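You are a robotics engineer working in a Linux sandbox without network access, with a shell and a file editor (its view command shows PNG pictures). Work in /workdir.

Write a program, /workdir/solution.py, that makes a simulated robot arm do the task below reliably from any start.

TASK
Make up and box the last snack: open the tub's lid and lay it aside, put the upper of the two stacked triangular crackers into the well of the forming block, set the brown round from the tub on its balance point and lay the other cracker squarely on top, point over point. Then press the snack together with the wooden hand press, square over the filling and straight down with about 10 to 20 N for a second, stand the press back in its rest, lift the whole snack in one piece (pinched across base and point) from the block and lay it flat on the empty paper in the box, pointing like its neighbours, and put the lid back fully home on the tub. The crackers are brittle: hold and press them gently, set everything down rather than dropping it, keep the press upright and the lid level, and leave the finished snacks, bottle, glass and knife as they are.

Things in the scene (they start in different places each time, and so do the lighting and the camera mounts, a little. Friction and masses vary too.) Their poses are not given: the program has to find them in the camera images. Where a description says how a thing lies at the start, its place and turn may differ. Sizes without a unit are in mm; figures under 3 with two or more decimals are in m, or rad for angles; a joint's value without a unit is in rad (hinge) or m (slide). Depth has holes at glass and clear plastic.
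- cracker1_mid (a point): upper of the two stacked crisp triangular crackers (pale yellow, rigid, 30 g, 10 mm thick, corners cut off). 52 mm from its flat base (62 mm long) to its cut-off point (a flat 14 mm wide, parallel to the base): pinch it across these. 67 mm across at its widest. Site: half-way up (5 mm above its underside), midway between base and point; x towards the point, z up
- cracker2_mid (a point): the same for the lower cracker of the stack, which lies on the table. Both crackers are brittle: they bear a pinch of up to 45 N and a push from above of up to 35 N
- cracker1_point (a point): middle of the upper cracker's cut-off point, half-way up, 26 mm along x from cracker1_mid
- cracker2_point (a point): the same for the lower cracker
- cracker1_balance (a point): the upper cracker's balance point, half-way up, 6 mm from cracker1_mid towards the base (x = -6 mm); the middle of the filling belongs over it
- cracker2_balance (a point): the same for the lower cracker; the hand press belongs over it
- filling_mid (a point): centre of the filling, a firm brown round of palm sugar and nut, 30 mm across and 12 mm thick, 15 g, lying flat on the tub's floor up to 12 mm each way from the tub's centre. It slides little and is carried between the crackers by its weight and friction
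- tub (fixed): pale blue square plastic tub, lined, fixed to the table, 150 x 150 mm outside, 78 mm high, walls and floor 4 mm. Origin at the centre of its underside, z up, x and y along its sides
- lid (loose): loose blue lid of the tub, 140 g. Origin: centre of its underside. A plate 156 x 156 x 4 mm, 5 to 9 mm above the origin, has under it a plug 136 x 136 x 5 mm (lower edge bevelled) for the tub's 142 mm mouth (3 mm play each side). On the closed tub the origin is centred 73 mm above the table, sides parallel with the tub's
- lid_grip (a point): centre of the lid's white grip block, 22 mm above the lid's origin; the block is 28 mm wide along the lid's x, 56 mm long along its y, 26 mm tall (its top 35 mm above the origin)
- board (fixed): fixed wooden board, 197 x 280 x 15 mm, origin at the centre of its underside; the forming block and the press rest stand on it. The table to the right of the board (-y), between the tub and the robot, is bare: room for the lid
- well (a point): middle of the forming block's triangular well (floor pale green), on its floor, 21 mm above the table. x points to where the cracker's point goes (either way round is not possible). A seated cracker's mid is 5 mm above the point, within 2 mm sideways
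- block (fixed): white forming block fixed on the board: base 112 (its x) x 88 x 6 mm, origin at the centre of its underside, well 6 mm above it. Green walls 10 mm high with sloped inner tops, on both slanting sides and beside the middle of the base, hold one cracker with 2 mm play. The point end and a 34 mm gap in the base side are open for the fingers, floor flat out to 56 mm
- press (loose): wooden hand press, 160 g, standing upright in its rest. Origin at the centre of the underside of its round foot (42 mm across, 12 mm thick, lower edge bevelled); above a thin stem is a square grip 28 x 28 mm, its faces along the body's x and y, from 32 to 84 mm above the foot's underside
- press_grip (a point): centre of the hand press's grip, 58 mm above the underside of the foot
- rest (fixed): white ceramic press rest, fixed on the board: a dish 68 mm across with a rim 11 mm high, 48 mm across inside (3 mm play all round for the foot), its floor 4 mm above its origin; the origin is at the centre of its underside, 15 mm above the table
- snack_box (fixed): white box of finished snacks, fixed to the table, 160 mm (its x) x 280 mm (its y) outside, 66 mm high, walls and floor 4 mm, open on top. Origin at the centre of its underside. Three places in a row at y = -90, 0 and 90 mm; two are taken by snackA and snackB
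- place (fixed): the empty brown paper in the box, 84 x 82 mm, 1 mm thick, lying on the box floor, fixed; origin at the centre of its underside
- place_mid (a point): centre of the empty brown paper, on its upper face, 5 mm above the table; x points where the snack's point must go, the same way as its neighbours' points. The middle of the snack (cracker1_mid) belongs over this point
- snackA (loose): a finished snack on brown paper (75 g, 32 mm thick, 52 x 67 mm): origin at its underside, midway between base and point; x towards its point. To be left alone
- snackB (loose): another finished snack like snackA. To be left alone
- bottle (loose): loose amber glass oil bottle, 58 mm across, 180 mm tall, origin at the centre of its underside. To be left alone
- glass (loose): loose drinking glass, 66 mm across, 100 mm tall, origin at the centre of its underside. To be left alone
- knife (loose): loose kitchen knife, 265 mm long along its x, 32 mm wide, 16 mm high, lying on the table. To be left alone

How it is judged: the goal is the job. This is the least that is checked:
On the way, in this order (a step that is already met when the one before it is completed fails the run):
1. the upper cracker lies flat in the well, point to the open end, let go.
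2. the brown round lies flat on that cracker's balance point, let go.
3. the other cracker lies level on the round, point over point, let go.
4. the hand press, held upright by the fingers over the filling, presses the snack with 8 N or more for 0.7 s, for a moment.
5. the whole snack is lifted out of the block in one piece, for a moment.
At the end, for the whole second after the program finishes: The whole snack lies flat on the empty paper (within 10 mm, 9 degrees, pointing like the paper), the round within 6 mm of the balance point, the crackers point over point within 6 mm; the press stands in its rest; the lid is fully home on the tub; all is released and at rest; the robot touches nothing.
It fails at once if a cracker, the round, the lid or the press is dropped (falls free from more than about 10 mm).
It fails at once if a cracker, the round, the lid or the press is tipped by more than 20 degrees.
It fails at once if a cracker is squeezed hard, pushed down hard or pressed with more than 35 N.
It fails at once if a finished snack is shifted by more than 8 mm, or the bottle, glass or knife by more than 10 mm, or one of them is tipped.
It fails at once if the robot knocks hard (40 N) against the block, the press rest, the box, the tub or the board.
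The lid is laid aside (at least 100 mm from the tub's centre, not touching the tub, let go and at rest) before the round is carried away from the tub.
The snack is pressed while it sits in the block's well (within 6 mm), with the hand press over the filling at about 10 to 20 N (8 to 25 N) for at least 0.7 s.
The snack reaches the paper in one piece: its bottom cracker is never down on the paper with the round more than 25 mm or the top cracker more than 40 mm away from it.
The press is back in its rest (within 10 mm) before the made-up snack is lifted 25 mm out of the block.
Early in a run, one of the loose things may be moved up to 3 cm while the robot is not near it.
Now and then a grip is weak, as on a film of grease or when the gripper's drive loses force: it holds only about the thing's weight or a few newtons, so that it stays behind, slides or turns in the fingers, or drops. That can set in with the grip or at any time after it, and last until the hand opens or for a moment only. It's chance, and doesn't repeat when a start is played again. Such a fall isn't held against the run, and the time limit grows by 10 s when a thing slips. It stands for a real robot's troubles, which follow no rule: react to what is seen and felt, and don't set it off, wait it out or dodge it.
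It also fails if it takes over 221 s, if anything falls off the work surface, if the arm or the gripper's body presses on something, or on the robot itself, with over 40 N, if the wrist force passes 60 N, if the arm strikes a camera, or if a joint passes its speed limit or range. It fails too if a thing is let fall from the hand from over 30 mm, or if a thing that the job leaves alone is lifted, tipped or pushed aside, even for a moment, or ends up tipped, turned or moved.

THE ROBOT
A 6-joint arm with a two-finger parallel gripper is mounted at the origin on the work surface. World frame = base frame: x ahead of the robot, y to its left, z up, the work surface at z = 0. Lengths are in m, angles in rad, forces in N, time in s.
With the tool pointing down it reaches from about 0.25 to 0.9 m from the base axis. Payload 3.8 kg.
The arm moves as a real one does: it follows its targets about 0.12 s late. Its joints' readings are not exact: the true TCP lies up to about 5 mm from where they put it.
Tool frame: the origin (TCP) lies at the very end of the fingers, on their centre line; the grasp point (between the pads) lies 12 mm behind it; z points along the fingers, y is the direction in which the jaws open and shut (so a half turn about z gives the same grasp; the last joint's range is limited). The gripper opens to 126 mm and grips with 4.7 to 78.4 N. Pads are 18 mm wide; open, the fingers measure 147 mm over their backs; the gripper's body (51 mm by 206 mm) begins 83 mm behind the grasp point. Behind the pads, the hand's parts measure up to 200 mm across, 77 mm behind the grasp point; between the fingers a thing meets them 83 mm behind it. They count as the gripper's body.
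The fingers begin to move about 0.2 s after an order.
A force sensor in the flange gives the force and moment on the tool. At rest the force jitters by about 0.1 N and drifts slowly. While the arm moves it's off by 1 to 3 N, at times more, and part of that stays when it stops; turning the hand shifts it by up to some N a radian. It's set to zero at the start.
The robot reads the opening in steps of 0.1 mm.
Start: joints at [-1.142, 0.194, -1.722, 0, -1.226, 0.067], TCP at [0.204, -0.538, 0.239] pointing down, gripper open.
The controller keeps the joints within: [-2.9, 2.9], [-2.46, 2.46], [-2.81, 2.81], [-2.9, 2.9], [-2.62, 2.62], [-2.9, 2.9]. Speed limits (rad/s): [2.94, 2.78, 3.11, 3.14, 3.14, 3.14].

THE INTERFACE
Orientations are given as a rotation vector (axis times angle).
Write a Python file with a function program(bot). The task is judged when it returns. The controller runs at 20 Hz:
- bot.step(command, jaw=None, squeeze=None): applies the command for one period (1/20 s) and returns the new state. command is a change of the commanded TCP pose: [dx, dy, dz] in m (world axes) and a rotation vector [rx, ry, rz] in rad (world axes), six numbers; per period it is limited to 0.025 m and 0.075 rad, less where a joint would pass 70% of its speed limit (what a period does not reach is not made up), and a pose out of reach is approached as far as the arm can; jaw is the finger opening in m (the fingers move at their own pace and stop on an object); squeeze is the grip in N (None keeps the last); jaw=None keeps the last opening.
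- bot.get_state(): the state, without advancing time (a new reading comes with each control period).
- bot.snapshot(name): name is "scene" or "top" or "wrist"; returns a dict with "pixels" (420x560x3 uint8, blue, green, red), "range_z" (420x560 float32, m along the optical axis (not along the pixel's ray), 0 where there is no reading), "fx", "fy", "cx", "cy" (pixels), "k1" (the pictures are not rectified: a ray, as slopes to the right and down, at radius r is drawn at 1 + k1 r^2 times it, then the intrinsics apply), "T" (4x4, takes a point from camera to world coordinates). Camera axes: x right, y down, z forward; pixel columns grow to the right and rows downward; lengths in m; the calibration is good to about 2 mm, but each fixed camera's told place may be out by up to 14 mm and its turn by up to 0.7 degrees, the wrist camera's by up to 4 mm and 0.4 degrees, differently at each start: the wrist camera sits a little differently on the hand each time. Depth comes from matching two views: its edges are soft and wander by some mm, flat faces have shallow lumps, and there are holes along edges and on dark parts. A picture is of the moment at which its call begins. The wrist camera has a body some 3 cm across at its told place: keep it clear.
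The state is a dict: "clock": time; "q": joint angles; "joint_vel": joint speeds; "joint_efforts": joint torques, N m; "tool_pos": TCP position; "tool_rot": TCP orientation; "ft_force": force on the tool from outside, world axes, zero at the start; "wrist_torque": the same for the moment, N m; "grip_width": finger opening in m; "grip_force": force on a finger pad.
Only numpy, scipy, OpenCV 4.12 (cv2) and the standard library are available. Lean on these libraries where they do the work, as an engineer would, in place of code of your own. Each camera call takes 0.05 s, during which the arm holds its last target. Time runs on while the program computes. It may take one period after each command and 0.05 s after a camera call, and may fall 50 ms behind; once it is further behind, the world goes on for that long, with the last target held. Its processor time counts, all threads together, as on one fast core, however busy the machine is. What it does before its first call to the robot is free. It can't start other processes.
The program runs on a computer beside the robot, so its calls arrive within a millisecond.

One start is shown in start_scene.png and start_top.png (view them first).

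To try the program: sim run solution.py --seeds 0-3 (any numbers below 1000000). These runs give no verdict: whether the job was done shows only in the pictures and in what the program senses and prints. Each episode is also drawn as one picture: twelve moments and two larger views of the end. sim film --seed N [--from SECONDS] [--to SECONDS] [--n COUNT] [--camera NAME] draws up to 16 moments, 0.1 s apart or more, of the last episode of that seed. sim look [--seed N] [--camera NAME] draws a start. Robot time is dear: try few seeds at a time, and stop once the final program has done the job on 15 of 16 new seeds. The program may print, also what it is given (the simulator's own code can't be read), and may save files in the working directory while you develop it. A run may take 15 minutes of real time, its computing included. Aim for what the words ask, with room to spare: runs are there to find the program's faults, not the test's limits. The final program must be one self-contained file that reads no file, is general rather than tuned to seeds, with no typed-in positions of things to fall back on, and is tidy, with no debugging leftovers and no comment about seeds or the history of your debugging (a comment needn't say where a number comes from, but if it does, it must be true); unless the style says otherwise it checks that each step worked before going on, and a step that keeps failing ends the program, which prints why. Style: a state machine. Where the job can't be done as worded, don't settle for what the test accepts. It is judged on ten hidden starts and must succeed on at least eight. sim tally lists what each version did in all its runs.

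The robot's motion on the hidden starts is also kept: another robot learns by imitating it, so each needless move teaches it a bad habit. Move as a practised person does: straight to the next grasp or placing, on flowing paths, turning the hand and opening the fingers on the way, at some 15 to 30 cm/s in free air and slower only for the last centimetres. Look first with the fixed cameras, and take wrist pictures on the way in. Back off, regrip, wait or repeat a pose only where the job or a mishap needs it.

View /workdir/start_scene.png

View /workdir/start_top.png

```bash
cd /workdir; ls -la; sim --help; sim run --help; sim look --help; sim film --help; nproc; python3 -V; python3 -c "import scipy,numpy,cv2;print(scipy.__version__,numpy.__version__)"; python3 -c "import matplotlib"
```

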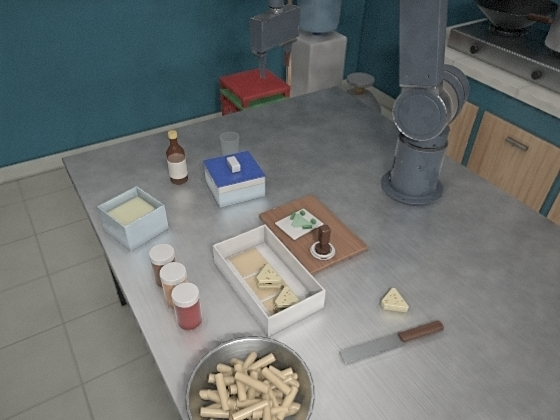

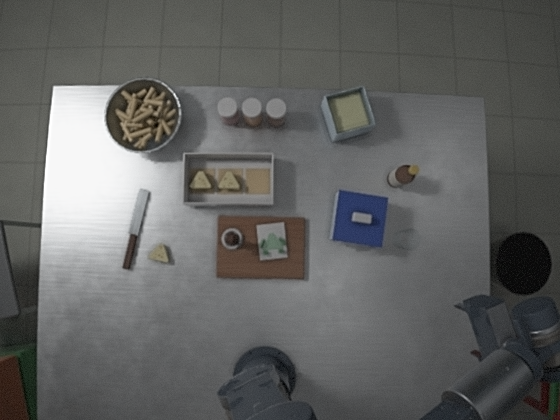

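```text
total 636
drwxr-xr-x  3 agent agent   4096 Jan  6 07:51 .
drwxr-xr-x 23 root  root    4096 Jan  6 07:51 ..
drwxr-xr-x  2 agent agent   4096 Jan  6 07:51 pics
-rw-r--r--  1 agent agent 331122 Jan  1  1970 start_scene.png
-rw-r--r--  1 agent agent 307125 Jan  1  1970 start_top.png
usage: sim [-h] {run,look,film,tally} ...

positional arguments:
  {run,look,film,tally}

options:
  -h, --help            show this help message and exit
usage: sim run [-h] [--seeds SEEDS] [--film] program

positional arguments:
  program

options:
  -h, --help     show this help message and exit
  --seeds SEEDS
  --film
usage: sim look [-h] [--seed SEED] [--camera CAMERA]

options:
  -h, --help       show this help message and exit
  --seed SEED
  --camera CAMERA
usage: sim film [-h] [--seed SEED] [--from START] [--to STOP] [--n N]
                [--camera CAMERA]

options:
  -h, --help       show this help message and exit
  --seed SEED
  --from START
  --to STOP
  --n N
  --camera CAMERA
4
Python 3.13.15
1.16.1 2.3.5
Traceback (most recent call last):
  File "<string>", line 1, in <module>
    import matplotlib
ModuleNotFoundError: No module named 'matplotlib'
```

```bash
cd /workdir; mkdir -p data; cat > grab.py <<'E'
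import numpy as np, pickle, time, os
def program(bot):
    s=bot.get_state(); print(s)
    d={n:bot.snapshot(n) for n in ("scene","top","wrist")}
    d['state']=s
    for n in ("scene","top","wrist"):
        print(n,{k:v for k,v in d[n].items() if k not in('pixels','range_z')})
    i=len(os.listdir('/workdir/data'))
    pickle.dump(d,open(f'/workdir/data/s{i}_{int(time.time()*1000)%100000}.pkl','wb'))
E
time sim run grab.py --seeds 0-1; ls data pics; sim tally
```

```text
seed 0: ran (1.45 s)
  peaks (forces smoothed over 0.04 s; joint_speed as a share of its limit): {'wrist_N': 0.06, 'joint_speed': 0.0}
  printed:
    {'clock': 0.0, 'q': array([-1.14181452e+00,  1.94202674e-01, -1.72328044e+00,  8.01531737e-05,
           -1.22569979e+00,  6.71607213e-02]), 'joint_vel': array([ 1.54288577e-04, -2.32773557e-04,  1.07351991e-02,  5.94561084e-06,
           -1.37960780e-03, -3.45348865e-04]), 'joint_efforts': array([ 3.15345394e-03, -5.09430318e+01,  3.43394114e+01, -8.70122551e-01,
           -8.90797094e-03,  1.36590340e-03]), 'tool_pos': array([ 0.2033203 , -0.53730928,  0.23767942]), 'tool_rot': array([-2.58413390e+00,  1.78502985e+00,  2.08474586e-03]), 'ft_force': array([0., 0., 0.]), 'wrist_torque': array([-7.92672645e-05, -1.11531574e-03,  6.74666088e-04]), 'grip_force': 0.0, 'grip_width': 0.126195}
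    scene {'fx': 466.8914462742341, 'fy': 466.8914462742341, 'cx': 279.6751256976195, 'cy': 215.43734821877587, 'k1': 0.022533561676908856, 'T': array([[-0.85973793,  0.33427125, -0.38615207,  1.00373096],
           [ 0.51055543,  0.58256362, -0.6324182 ,  0.81055539],
           [ 0.01355893, -0.74086595, -0.67151605,  0.95330271],
           [ 0.        ,  0.        ,  0.        ,  1.        ]])}
    top {'fx': 391.05116589586953, 'fy': 391.05116589586953, 'cx': 277.68817348870107, 'cy': 213.88459172656897, 'k1': -0.09875342028769613, 'T': array([[-0.01303099, -0.99527428,  0.09622522,  0.41197549],
           [-0.99991429,  0.01284852, -0.00251569, -0.03018731],
           [ 0.00126745, -0.09624976, -0.99535641,  1.26016512],
           [ 0.        ,  0.        ,  0.        ,  1.        ]])}
    wrist {'fx': 339.30083836784746, 'fy': 339.30083836784746, 'cx': 275.8695664559869, 'cy': 215.20068098426128, 'k1': -0.04132856777819027, 'T': array([[-9.35129882e-01, -3.42011049e-01, -9.25232191e-02,
             2.52155924e-01],
           [-3.54304976e-01,  9.02899253e-01,  2.43394582e-01,
            -6.02055436e-01],
           [ 2.95509278e-04,  2.60386983e-01, -9.65504289e-01,
             4.17960594e-01],
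           [ 0.00000000e+00,  0.00000000e+00,  0.00000000e+00,
             1.00000000e+00]])}
seed 1: ran (1.45 s)
  peaks (forces smoothed over 0.04 s; joint_speed as a share of its limit): {'wrist_N': 0.06, 'joint_speed': 0.0}
  printed:
    {'clock': 0.0, 'q': array([-1.14179619e+00,  1.94219467e-01, -1.72330600e+00,  6.19135431e-05,
           -1.22569462e+00,  6.72091895e-02]), 'joint_vel': array([-3.65768608e-04,  1.33830489e-04,  1.08461183e-02,  2.87640747e-04,
            6.75490108e-05,  3.10843874e-04]), 'joint_efforts': array([ 3.91021830e-03, -5.09476079e+01,  3.43411386e+01, -8.69604297e-01,
           -5.05166818e-03,  3.21976911e-03]), 'tool_pos': array([ 0.20331954, -0.53729672,  0.23765833]), 'tool_rot': array([-2.58410899e+00,  1.78505837e+00,  2.14872840e-03]), 'ft_force': array([0., 0., 0.]), 'wrist_torque': array([0.01292714, 0.0086176 , 0.00487109]), 'grip_force': 0.0, 'grip_width': 0.126195}
    scene {'fx': 466.8914462742341, 'fy': 466.8914462742341, 'cx': 279.6751256976195, 'cy': 215.43734821877587, 'k1': 0.022533561676908856, 'T': array([[-0.85304262,  0.34499133, -0.3915345 ,  1.0099853 ],
           [ 0.52180456,  0.57280635, -0.63214942,  0.7914784 ],
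           [ 0.00618738, -0.74355489, -0.66864628,  0.90726645],
           [ 0.        ,  0.        ,  0.        ,  1.        ]])}
    top {'fx': 391.05116589586953, 'fy': 391.05116589586953, 'cx': 277.68817348870107, 'cy': 213.88459172656897, 'k1': -0.09875342028769613, 'T': array([[-0.01981261, -0.99415979,  0.10608379,  0.38457526],
           [-0.99976934,  0.02057988,  0.00614278, -0.01659488],
           [-0.0082901 , -0.10593762, -0.99433822,  1.27487256],
           [ 0.        ,  0.        ,  0.        ,  1.        ]])}
    wrist {'fx': 339.30083836784746, 'fy': 339.30083836784746, 'cx': 275.8695664559869, 'cy': 215.20068098426128, 'k1': -0.04132856777819027, 'T': array([[-9.35129882e-01, -3.42011049e-01, -9.25232191e-02,
             2.52153076e-01],
           [-3.54304976e-01,  9.02899253e-01,  2.43394582e-01,
            -6.02056234e-01],
           [ 2.95509278e-04,  2.60386983e-01, -9.65504289e-01,
             4.17963965e-01],
           [ 0.00000000e+00,  0.00000000e+00,  0.00000000e+00,
             1.00000000e+00]])}
2 run
data:
s0_1115.pkl
s1_1258.pkl

pics:
version 1, grab.py: 2 runs, on seeds 0-1; peak wrist force 0 N, highest fall 0 mm, largest shift of a thing to be left alone 0 mm
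The program as it stands hasn't run.

real	0m14.124s
user	0m0.087s
sys	0m0.012s
```

```bash
cd /workdir; for s in 2 3 4 5 6 7; do sim look --seed $s --camera top; done; ls pics; cat > v.py <<'E'
import pickle,glob,cv2,numpy as np
fs=sorted(glob.glob('data/s*.pkl'))
d=pickle.load(open(fs[0],'rb'))
rows=[]
for n in ('scene','top','wrist'):
    z=d[n]['range_z']; 
    lo,hi=np.percentile(z[z>0],[2,70])
    c=cv2.applyColorMap(np.clip((z-lo)/(hi-lo)*255,0,255).astype('u1'),cv2.COLORMAP_TURBO); c[z==0]=0
    rows.append(np.vstack([d[n]['pixels'],c]))
cv2.imwrite('o.png',np.hstack(rows))
E
python3 v.py
```

View /workdir/o.png

```text
picture: /workdir/pics/look_1.png
picture: /workdir/pics/look_2.png
picture: /workdir/pics/look_3.png
picture: /workdir/pics/look_4.png
picture: /workdir/pics/look_5.png
picture: /workdir/pics/look_6.png
look_1.png
look_2.png
look_3.png
look_4.png
look_5.png
look_6.png
```

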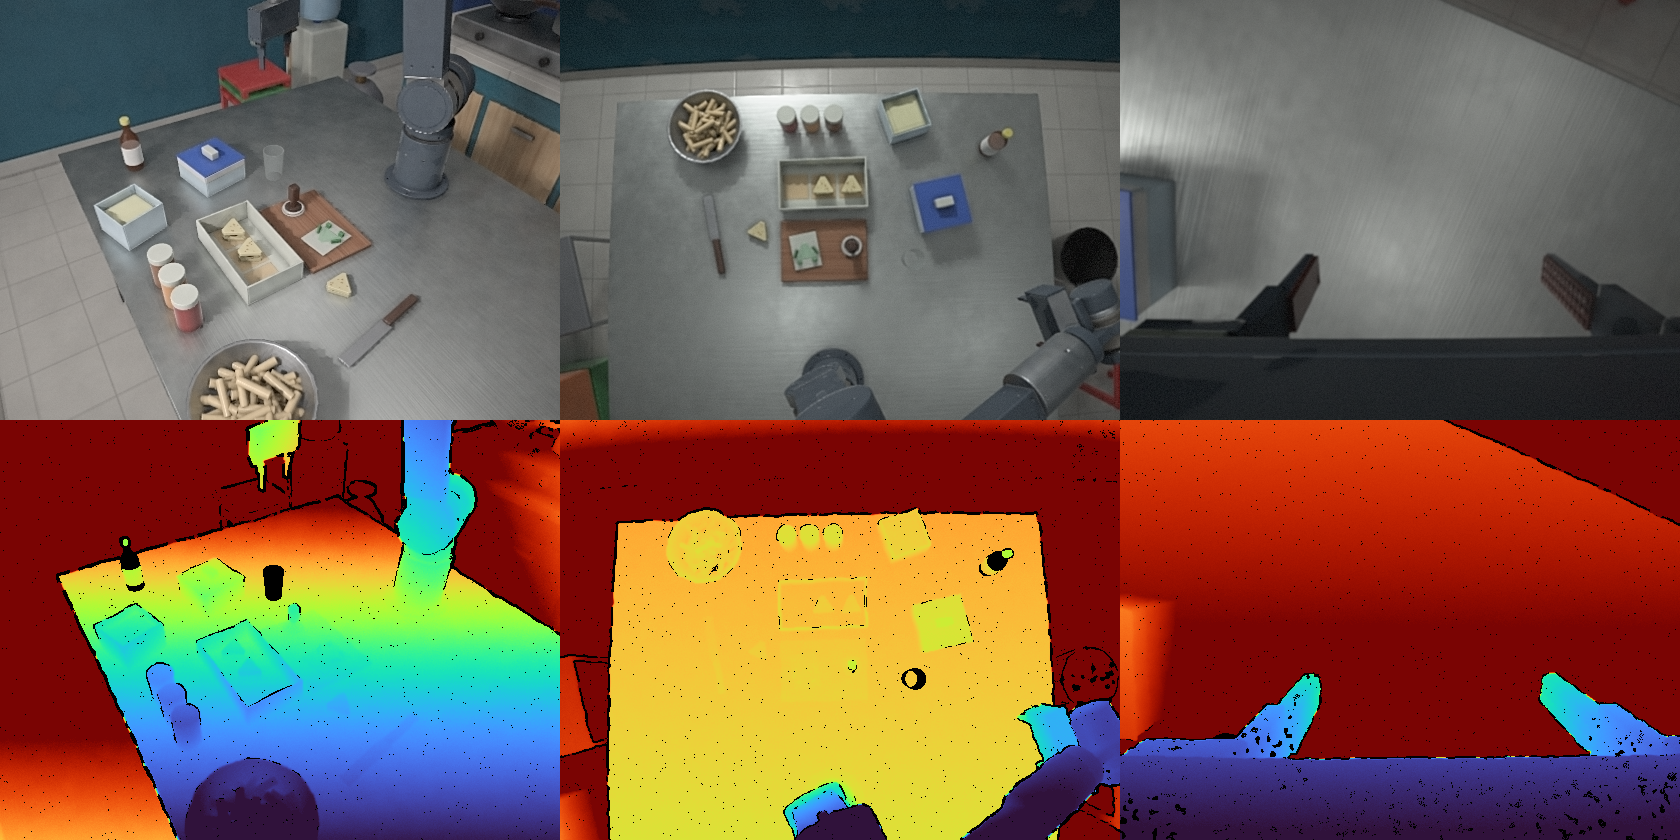

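```bash
cd /workdir; python3 -c "
import cv2,numpy as np
im=[cv2.imread(f'pics/look_{i}.png') for i in range(1,7)];print(im[0].shape)
cv2.imwrite('o.png',np.vstack([np.hstack(im[:3]),np.hstack(im[3:])]))"
```

View /workdir/o.png

```text
(420, 560, 3)
```

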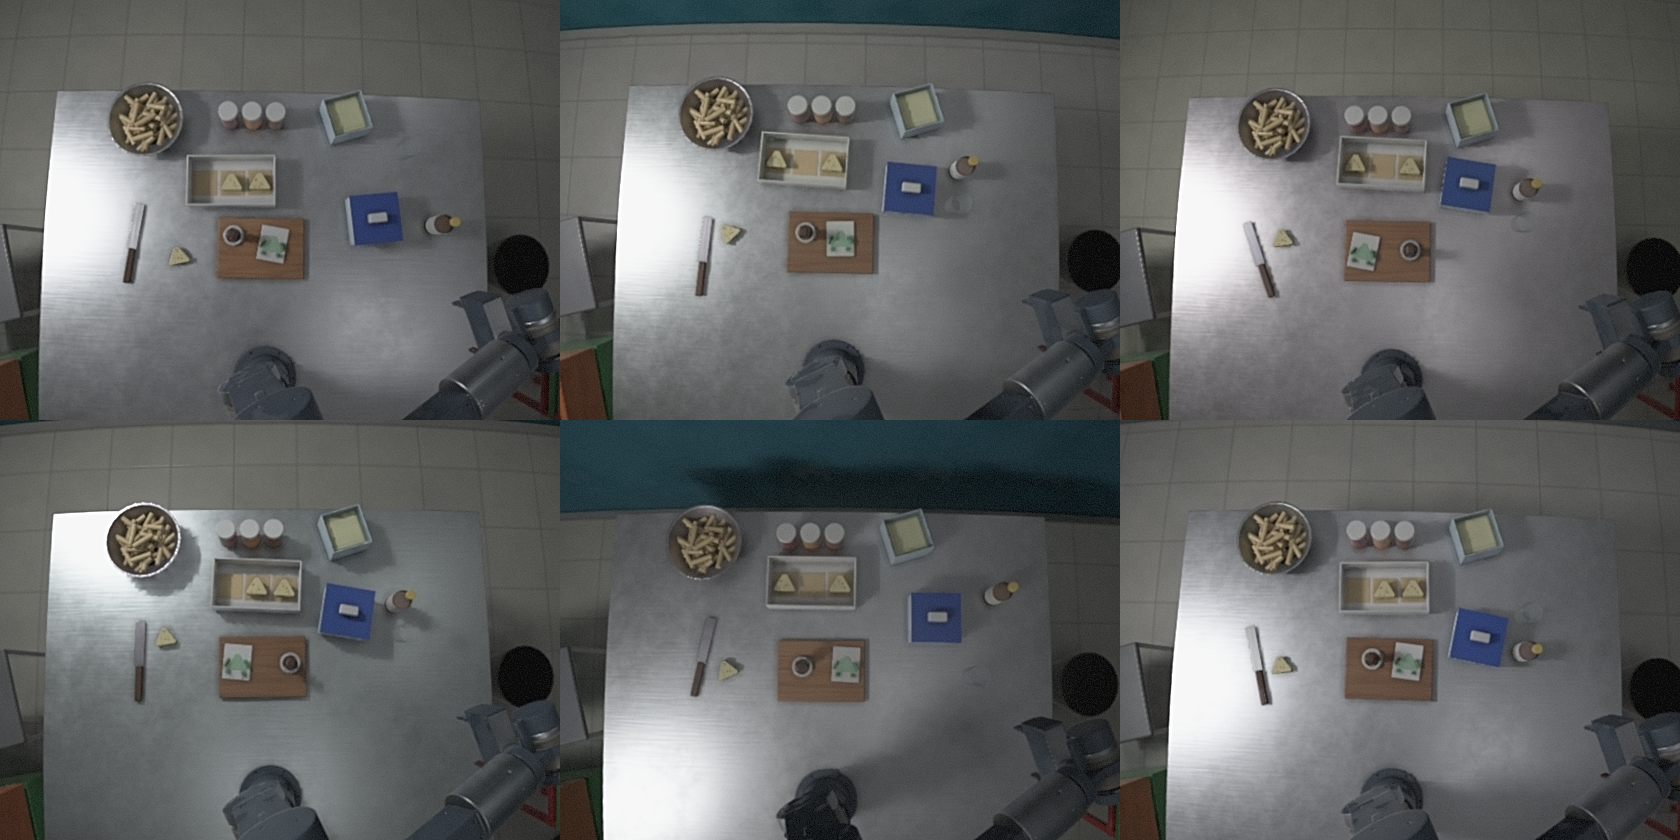

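```bash
cd /workdir; cat > u.py <<'E'
import pickle,glob,cv2,numpy as np
def cloud(s):
    v,u=np.mgrid[:420,:560]
    xd=(u-s['cx'])/s['fx']; yd=(v-s['cy'])/s['fy']
    x,y=xd.copy(),yd.copy()
    for _ in range(8):
        f=1+s['k1']*(x*x+y*y); x=xd/f;y=yd/f
    z=s['range_z']
    P=np.dstack([x*z,y*z,z])@s['T'][:3,:3].T+s['T'][:3,3]
    P[z==0]=np.nan
    return P
def hcol(h,lo,hi):
    c=cv2.applyColorMap(np.clip(np.nan_to_num((h-lo)/(hi-lo))*255,0,255).astype('u1'),cv2.COLORMAP_TURBO); c[np.isnan(h)]=0
    return c
E
cat > v.py <<'E'
from u import *
fs=sorted(glob.glob('data/s*.pkl'))
d=pickle.load(open(fs[0],'rb'))
rows=[]
for n,sl in (('top',np.s_[130:310,130:430]),('scene',np.s_[130:310,130:430])):
    P=cloud(d[n]); m=(abs(P[...,2])<.03)&(P[...,0]>.15)&(P[...,0]<.8)&(abs(P[...,1])<.6)
    Q=P[m]
    for t in (.02,.008,.004):
        A=np.c_[Q[:,:2],np.ones(len(Q))];c=np.linalg.lstsq(A,Q[:,2])[0];r=Q[:,2]-A@c;Q=Q[abs(r)<t]
    print(c,r.std())
    h=P[...,2]-P[...,:2]@c[:2]-c[2]
    rows.append(cv2.resize(np.hstack([d[n]['pixels'][sl],hcol(h,-.01,.11)[sl]]),None,fx=3,fy=3,interpolation=cv2.INTER_NEAREST))
cv2.imwrite('o.png',np.vstack(rows))
E
python3 v.py
```

View /workdir/o.png

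```text
[-0.00212324  0.01066951 -0.00143395] 0.00293464801301454
[ 0.00311073  0.00599747 -0.01289979] 0.002561590229606941
```

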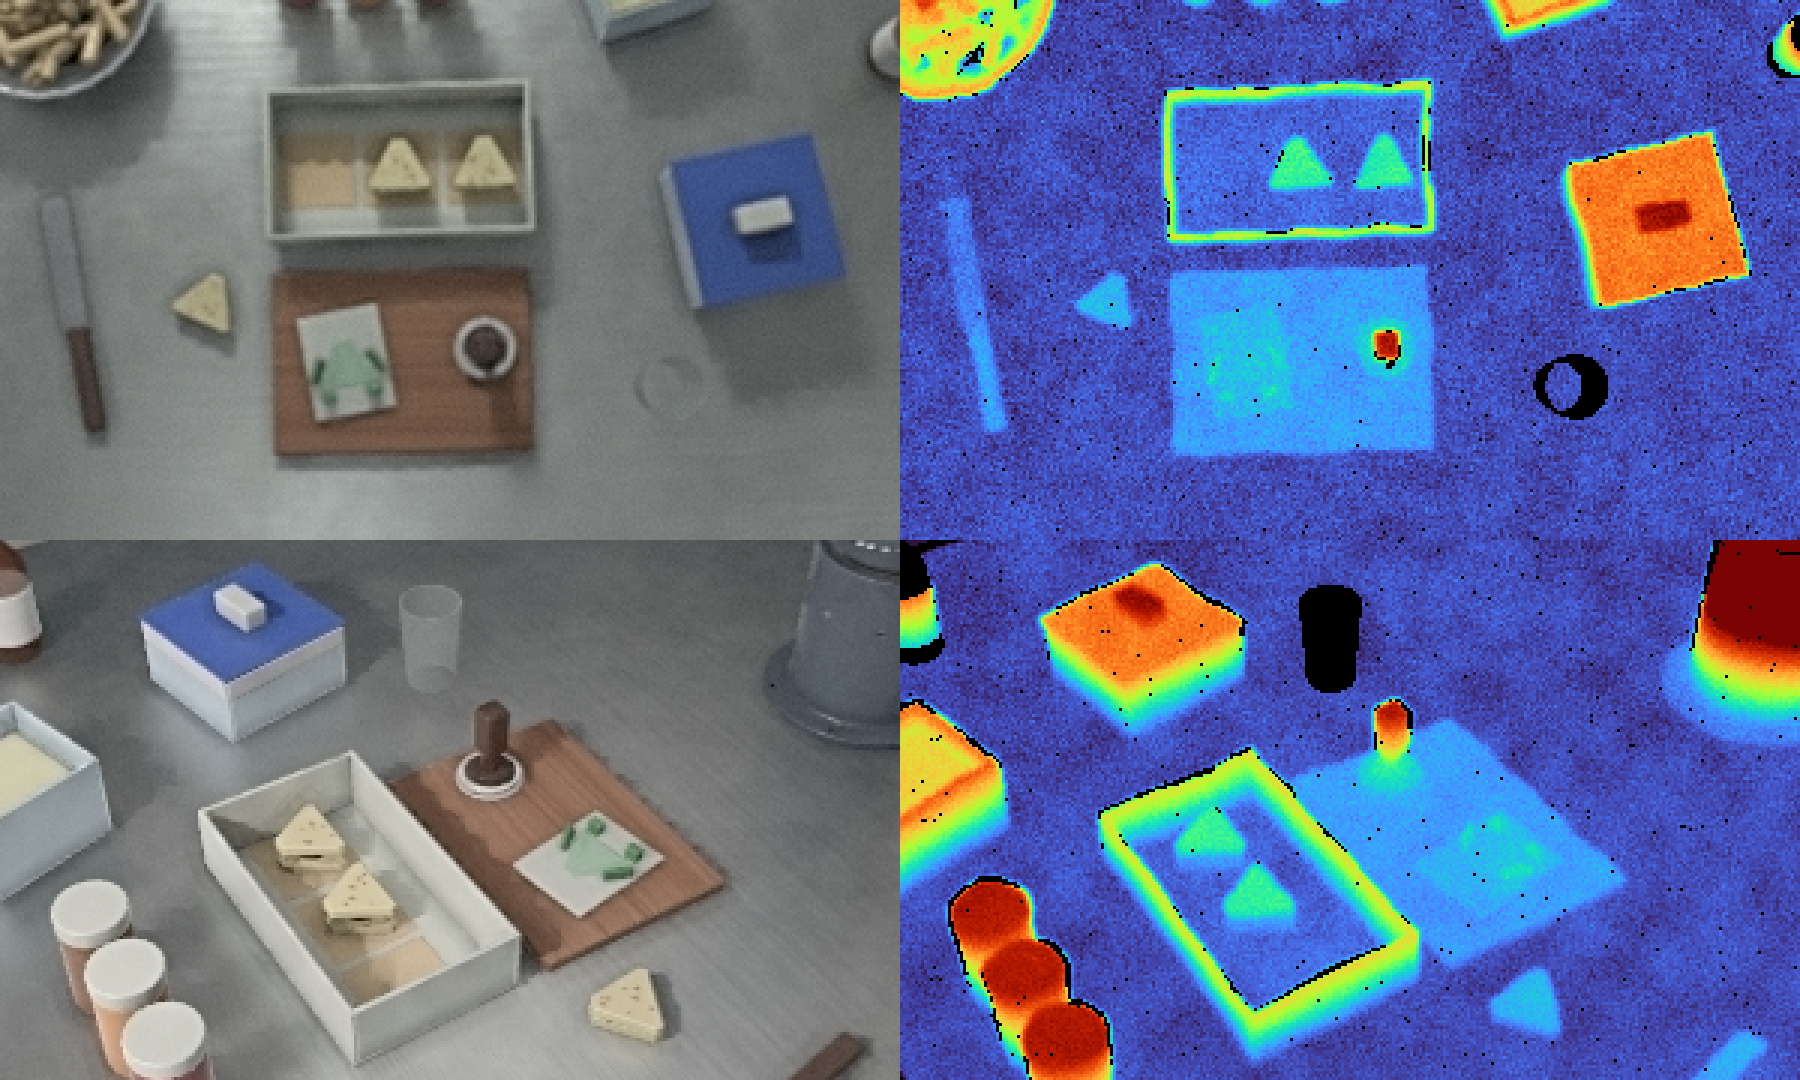

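```bash
cd /workdir; cat > survey.py <<'E'
import numpy as np, pickle, time, os, cv2
from scipy.spatial.transform import Rotation as Rot
from scipy import ndimage as ndi
def cloud(s):
    v,u=np.mgrid[:420,:560]
    xd=(u-s['cx'])/s['fx']; yd=(v-s['cy'])/s['fy']
    x,y=xd.copy(),yd.copy()
    for _ in range(8):
        f=1+s['k1']*(x*x+y*y); x=xd/f;y=yd/f
    z=s['range_z']
    P=np.dstack([x*z,y*z,z])@s['T'][:3,:3].T+s['T'][:3,3]
    P[z==0]=np.nan
    return P
def big(m,P):
    l,n=ndi.label(m); k=np.argmax(np.bincount(l.ravel())[1:])+1
    return np.nanmean(P[l==k],0), l==k
def coarse(s):
    P=cloud(s); m=(abs(P[...,2])<.03)&(P[...,0]>.15)&(P[...,0]<.8)&(abs(P[...,1])<.6)
    Q=P[m]
    for t in (.02,.008,.004):
        A=np.c_[Q[:,:2],np.ones(len(Q))];c=np.linalg.lstsq(A,Q[:,2])[0];r=Q[:,2]-A@c;Q=Q[abs(r)<t]
    h=P[...,2]-P[...,:2]@c[:2]-c[2]
    im=s['pixels'].astype('f4'); w=np.median(im[m],0); im*=w.mean()/w
    b,g,r=cv2.split(cv2.blur(im,(3,3)))
    o={}
    o['lid']=big((b>1.5*r)&(abs(h-.082)<.02),P)[0]
    o['board'],bm=big((r>1.3*g)&(abs(h-.015)<.01),P)
    near=np.linalg.norm(P[...,:2]-o['board'][:2],axis=2)<.15
    o['well']=big((g>1.1*r)&near,P)[0]
    o['press']=big((h>.085)&near,P)[0]
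    y=(r>1.2*b)&(g>.85*r)
    o['cr']=big(y&(abs(h-.02)<.007)&(P[...,0]<.65)&(P[...,1]>o['board'][1]+.14),P)[0]
    o['paper']=big((r>1.25*b)&(abs(h-.004)<.008),P)[0]
    return o
def program(bot):
    s=bot.get_state()
    d={n:bot.snapshot(n) for n in ("scene","top","wrist")}
    d['state']=s; d['w']=[]; log=[]
    o=coarse(d['top']); print(o); d['o']=o
    p=s['tool_pos'].copy(); R=Rot.from_rotvec(s['tool_rot'])
    yaw=np.arctan2(*R.as_matrix()[[1,0],0])
    cur=np.r_[p,yaw]
    def go(t,jaw=None,snap=None,hold=6):
        nonlocal cur
        t=np.array(t); n=int(max(np.linalg.norm(t[:3]-cur[:3])/.012,abs(t[3]-cur[3])/.035,6))
        a=cur.copy()
        for i in range(1,n+1+hold):
            u=min(1,i/n);u=u*u*(3-2*u); x=a+(t-a)*u; dd=x-cur;cur=x
            st=bot.step([*dd[:3],0,0,dd[3]],jaw=jaw); log.append((cur.copy(),st))
            if snap and i==int(n*.6) and snap.endswith('2'): d['w'].append((snap+'mov',bot.snapshot('wrist'),st))
        if snap: st=bot.get_state(); d['w'].append((snap,bot.snapshot('wrist'),st))
    Y=-np.pi/2
    go([*o['lid'][:2],.22,Y],.07,'lid1'); go([*o['lid'][:2],.14,Y],.07,'lid2');go([*o['lid'][:2],.2,Y],hold=0)
    go([*o['press'][:2],.2,Y],.05,'press1'); go([*o['press'][:2],.13,Y],.05,'press2')
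    go([*o['well'][:2],.13,Y],.03,'well1'); go([*o['well'][:2],.06,Y],.07,'well2');go([*o['well'][:2],.15,Y],hold=0)
    go([*o['paper'][:2],.15,Y],.0,'paper1');go([*o['paper'][:2],.09,Y],.052,'paper2');go([*o['paper'][:2],.15,Y],hold=0)
    go([*o['cr'][:2],.14,Y],.08,'cr1'); go([*o['cr'][:2],.06,Y],.08,'cr2')
    d['side']=bot.snapshot('scene')
    d['log']=log
    pickle.dump(d,open(f'/workdir/data/v{int(time.time()*1000)}.pkl','wb'))
E
time sim run survey.py --seeds 2-4; ls data pics
```

```text
seed 2: ran (13.9 s)
  peaks (forces smoothed over 0.04 s; joint_speed as a share of its limit): {'wrist_N': 2.98, 'joint_speed': 0.31}
  printed:
    {'lid': array([ 0.52199059, -0.33504942,  0.0887094 ]), 'board': array([0.39644904, 0.01581554, 0.0220791 ]), 'well': array([ 0.43151968, -0.0158494 ,  0.029655  ]), 'press': array([0.46429389, 0.11145803, 0.1067931 ]), 'cr': array([0.3933405 , 0.28704322, 0.0269937 ]), 'paper': array([0.63807219, 0.21216831, 0.01287898])}
seed 3: stopped at 5.96 s: the force at the wrist passed 60 N (5.96 s, 0.05 s of it while the program computed)
  peaks (forces smoothed over 0.04 s; joint_speed as a share of its limit): {'wrist_N': 75.89, 'joint_speed': 0.29}
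  printed:
    {'lid': array([ 0.58586559, -0.23542476,  0.08920967]), 'board': array([ 0.49395394, -0.08864153,  0.02247282]), 'well': array([ 0.55523437, -0.19007735,  0.08863302]), 'press': array([ 0.57910523, -0.20923481,  0.10461971]), 'cr': array([0.43676336, 0.34054468, 0.02280523]), 'paper': array([0.67995391, 0.13160401, 0.01016264])}
seed 4: stopped at 0.15 s: the program stopped with an error, or used up its computing time (0.15 s)
  peaks (forces smoothed over 0.04 s; joint_speed as a share of its limit): {'wrist_N': 0.06, 'joint_speed': 0.0}
  printed:
    Traceback (most recent call last):
      File "/workdir/survey.py", line 39, in program
        o=coarse(d['top']); print(o); d['o']=o
      File "/workdir/survey.py", line 29, in coarse
        o['well']=big((g>1.1*r)&near,P)[0]
                  ~~~^^^^^^^^^^^^^^^^^^
      File "/workdir/survey.py", line 15, in big
        l,n=ndi.label(m); k=np.argmax(np.bincount(l.ravel())[1:])+1
                            ~~~~~~~~~^^^^^^^^^^^^^^^^^^^^^^^^^^^^
    ValueError: attempt to get argmax of an empty sequence
seed 2 drawn, picture: /workdir/pics/film_5_2.png
seed 3 drawn, picture: /workdir/pics/film_5_3.png
3 run
data:
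s0_1115.pkl
s1_1258.pkl
v1799222155735.pkl

pics:
film_5_2.png
film_5_3.png
look_1.png
look_2.png
look_3.png
look_4.png
look_5.png
look_6.png

real	0m45.904s
user	0m0.085s
sys	0m0.020s
```

```bash
cd /workdir; cat > v.py <<'E'
from u import *
d=pickle.load(open(sorted(glob.glob('data/v*.pkl'))[0],'rb'))
w=[x for x in d['w'] if 'mov' not in x[0]]
for k,part in enumerate((w[:6],w[6:])):
    ims=[s['pixels'] for n,s,st in part]; hs=[hcol(cloud(s)[...,2],-.005,.12) for n,s,st in part]
    while len(ims)<6: ims.append(d['side']['pixels']);hs.append(hs[-1]*0)
    cv2.imwrite(f'o{k}.png',np.vstack([np.hstack(ims[:3]),np.hstack(hs[:3]),np.hstack(ims[3:]),np.hstack(hs[3:])]))
np.set_printoptions(precision=4,suppress=True,linewidth=160)
for c,st in d['log'][:75:2]: print(st['clock'],c,st['tool_pos']-c[:3],st['ft_force'],st['grip_width'])
E
python3 v.py
```

View /workdir/o0.png

View /workdir/o1.png

```text
0.2 [ 0.2043 -0.5367  0.2376 -1.2101] [-0.0008 -0.0011  0.0006] [-0.2952 -0.4913 -0.6512] 0.126195
0.3 [ 0.2117 -0.532   0.2372 -1.2185] [-0.0079 -0.0057  0.001 ] [-0.8978 -0.514  -0.4015] 0.126195
0.4 [ 0.2255 -0.5232  0.2364 -1.2342] [-0.0159 -0.0124  0.0028] [-1.4138 -1.03   -0.41  ] 0.12126
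0.5 [ 0.2447 -0.511   0.2354 -1.256 ] [-0.022  -0.0173  0.005 ] [-0.9852 -1.396   0.0621] 0.101802
0.6 [ 0.2683 -0.496   0.2341 -1.2828] [-0.0271 -0.0205  0.0054] [-1.1562 -0.6477 -0.511 ] 0.07966500000000001
0.7 [ 0.2952 -0.479   0.2326 -1.3133] [-0.0311 -0.0229  0.0055] [ 0.2157 -0.1316  0.2586] 0.071205
0.8 [ 0.3245 -0.4604  0.2309 -1.3465] [-0.0338 -0.0247  0.0057] [-1.0292 -0.5658  1.1385] 0.070077
0.9 [ 0.355  -0.4411  0.2293 -1.3812] [-0.0352 -0.0258  0.0067] [-0.0062 -1.5751  0.3335] 0.070077
1.0 [ 0.3857 -0.4215  0.2276 -1.4161] [-0.0366 -0.0248  0.008 ] [-0.4941  0.2037  1.1476] 0.06993600000000001
1.1 [ 0.4157 -0.4025  0.2259 -1.4501] [-0.0372 -0.0228  0.0074] [-0.2363 -0.6033  0.1452] 0.06993600000000001
1.2 [ 0.4439 -0.3846  0.2243 -1.4821] [-0.0352 -0.0216  0.0073] [-1.1437 -0.3341 -0.4103] 0.06993600000000001
1.3 [ 0.4693 -0.3685  0.2229 -1.511 ] [-0.0316 -0.0199  0.0073] [-0.0885 -1.48   -0.3313] 0.06993600000000001
1.4 [ 0.4908 -0.3548  0.2217 -1.5354] [-0.0267 -0.0175  0.007 ] [ 0.6885 -1.101  -1.172 ] 0.06993600000000001
1.5 [ 0.5074 -0.3443  0.2208 -1.5543] [-0.0205 -0.0143  0.0067] [ 0.7192 -0.8934 -0.8256] 0.06993600000000001
1.6 [ 0.5182 -0.3375  0.2202 -1.5665] [-0.0129 -0.0103  0.0063] [ 0.4429  0.4652 -0.3177] 0.06993600000000001
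1.7 [ 0.522  -0.335   0.22   -1.5708] [-0.0043 -0.0054  0.0057] [ 0.2407 -0.3521 -0.1413] 0.06993600000000001
1.8 [ 0.522  -0.335   0.22   -1.5708] [ 0.0007 -0.0019  0.0044] [-0.1139 -0.4313  0.1203] 0.06993600000000001
1.9 [ 0.522  -0.335   0.22   -1.5708] [ 0.0005 -0.0011  0.0029] [-0.2784 -0.5453  0.2176] 0.06993600000000001
2.0 [ 0.522  -0.335   0.22   -1.5708] [ 0.0002 -0.0009  0.0021] [-0.2329 -0.3019 -0.2683] 0.06993600000000001
2.15 [ 0.522  -0.335   0.1993 -1.5708] [-0.     -0.0008  0.0217] [-0.5597 -1.059   0.5593] 0.06993600000000001
2.3 [ 0.522  -0.335   0.1607 -1.5708] [ 0.0036 -0.0028  0.0361] [ 0.3725 -0.6057 -0.2888] 0.06993600000000001
2.4 [ 0.522  -0.335   0.14   -1.5708] [ 0.0024 -0.0022  0.0307] [-0.4611 -0.4185  0.8078] 0.06993600000000001
2.5 [ 0.522  -0.335   0.14   -1.5708] [-0.0004 -0.0006  0.0071] [-0.6606 -0.5794 -2.5036] 0.06993600000000001
2.6 [ 0.522  -0.335   0.14   -1.5708] [-0.0009 -0.0003  0.0006] [-0.4077 -0.7076 -0.5489] 0.06993600000000001
2.7 [ 0.522  -0.335   0.14   -1.5708] [ 0.0003 -0.001   0.0007] [-0.2319 -1.1035  1.1192] 0.06993600000000001
2.85 [ 0.522  -0.335   0.1556 -1.5708] [ 0.0006 -0.0012 -0.0148] [ 0.0616 -0.5307 -0.1045] 0.06993600000000001
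2.95 [ 0.522  -0.335   0.1844 -1.5708] [-0.0033  0.001  -0.0368] [-1.142  -0.6466 -2.6492] 0.06993600000000001
3.05 [ 0.522  -0.335   0.2    -1.5708] [-0.0038  0.0013 -0.0281] [-0.7439 -1.1734 -0.001 ] 0.06993600000000001
3.15 [ 0.5215 -0.3313  0.2    -1.5708] [ 0.001  -0.0047 -0.0053] [ 0.9018 -1.312   2.7647] 0.06993600000000001
3.25 [ 0.5201 -0.3205  0.2    -1.5708] [ 0.0036 -0.0131  0.0012] [-0.2587 -1.9255  0.6091] 0.06993600000000001
3.35 [ 0.5179 -0.3036  0.2    -1.5708] [ 0.0047 -0.0204  0.0013] [ 0.9398 -2.4759  0.4998] 0.05654100000000001
3.45 [ 0.5151 -0.2815  0.2    -1.5708] [ 0.0024 -0.0246 -0.0003] [-0.4139 -0.7969 -0.1005] 0.050760000000000007
3.55 [ 0.5116 -0.2548  0.2    -1.5708] [ 0.0016 -0.0287 -0.0005] [ 0.3314 -1.0063 -0.0079] 0.050055
3.65 [ 0.5077 -0.2246  0.2    -1.5708] [ 0.0023 -0.033  -0.    ] [-0.095  -2.1185 -0.4155] 0.050055
3.75 [ 0.5035 -0.1916  0.2    -1.5708] [ 0.0027 -0.0365  0.0002] [-0.7318 -0.9914  0.7148] 0.050055
3.85 [ 0.499  -0.1568  0.2    -1.5708] [ 0.0028 -0.039   0.0003] [-0.5163 -1.0831  1.3735] 0.050055
3.95 [ 0.4943 -0.1208  0.2    -1.5708] [ 0.0028 -0.0406  0.0004] [ 0.4743 -0.692   0.4886] 0.050055
4.05 [ 0.4896 -0.0847  0.2    -1.5708] [ 0.0027 -0.0412  0.0005] [ 1.3215 -1.712  -0.8815] 0.050055
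```

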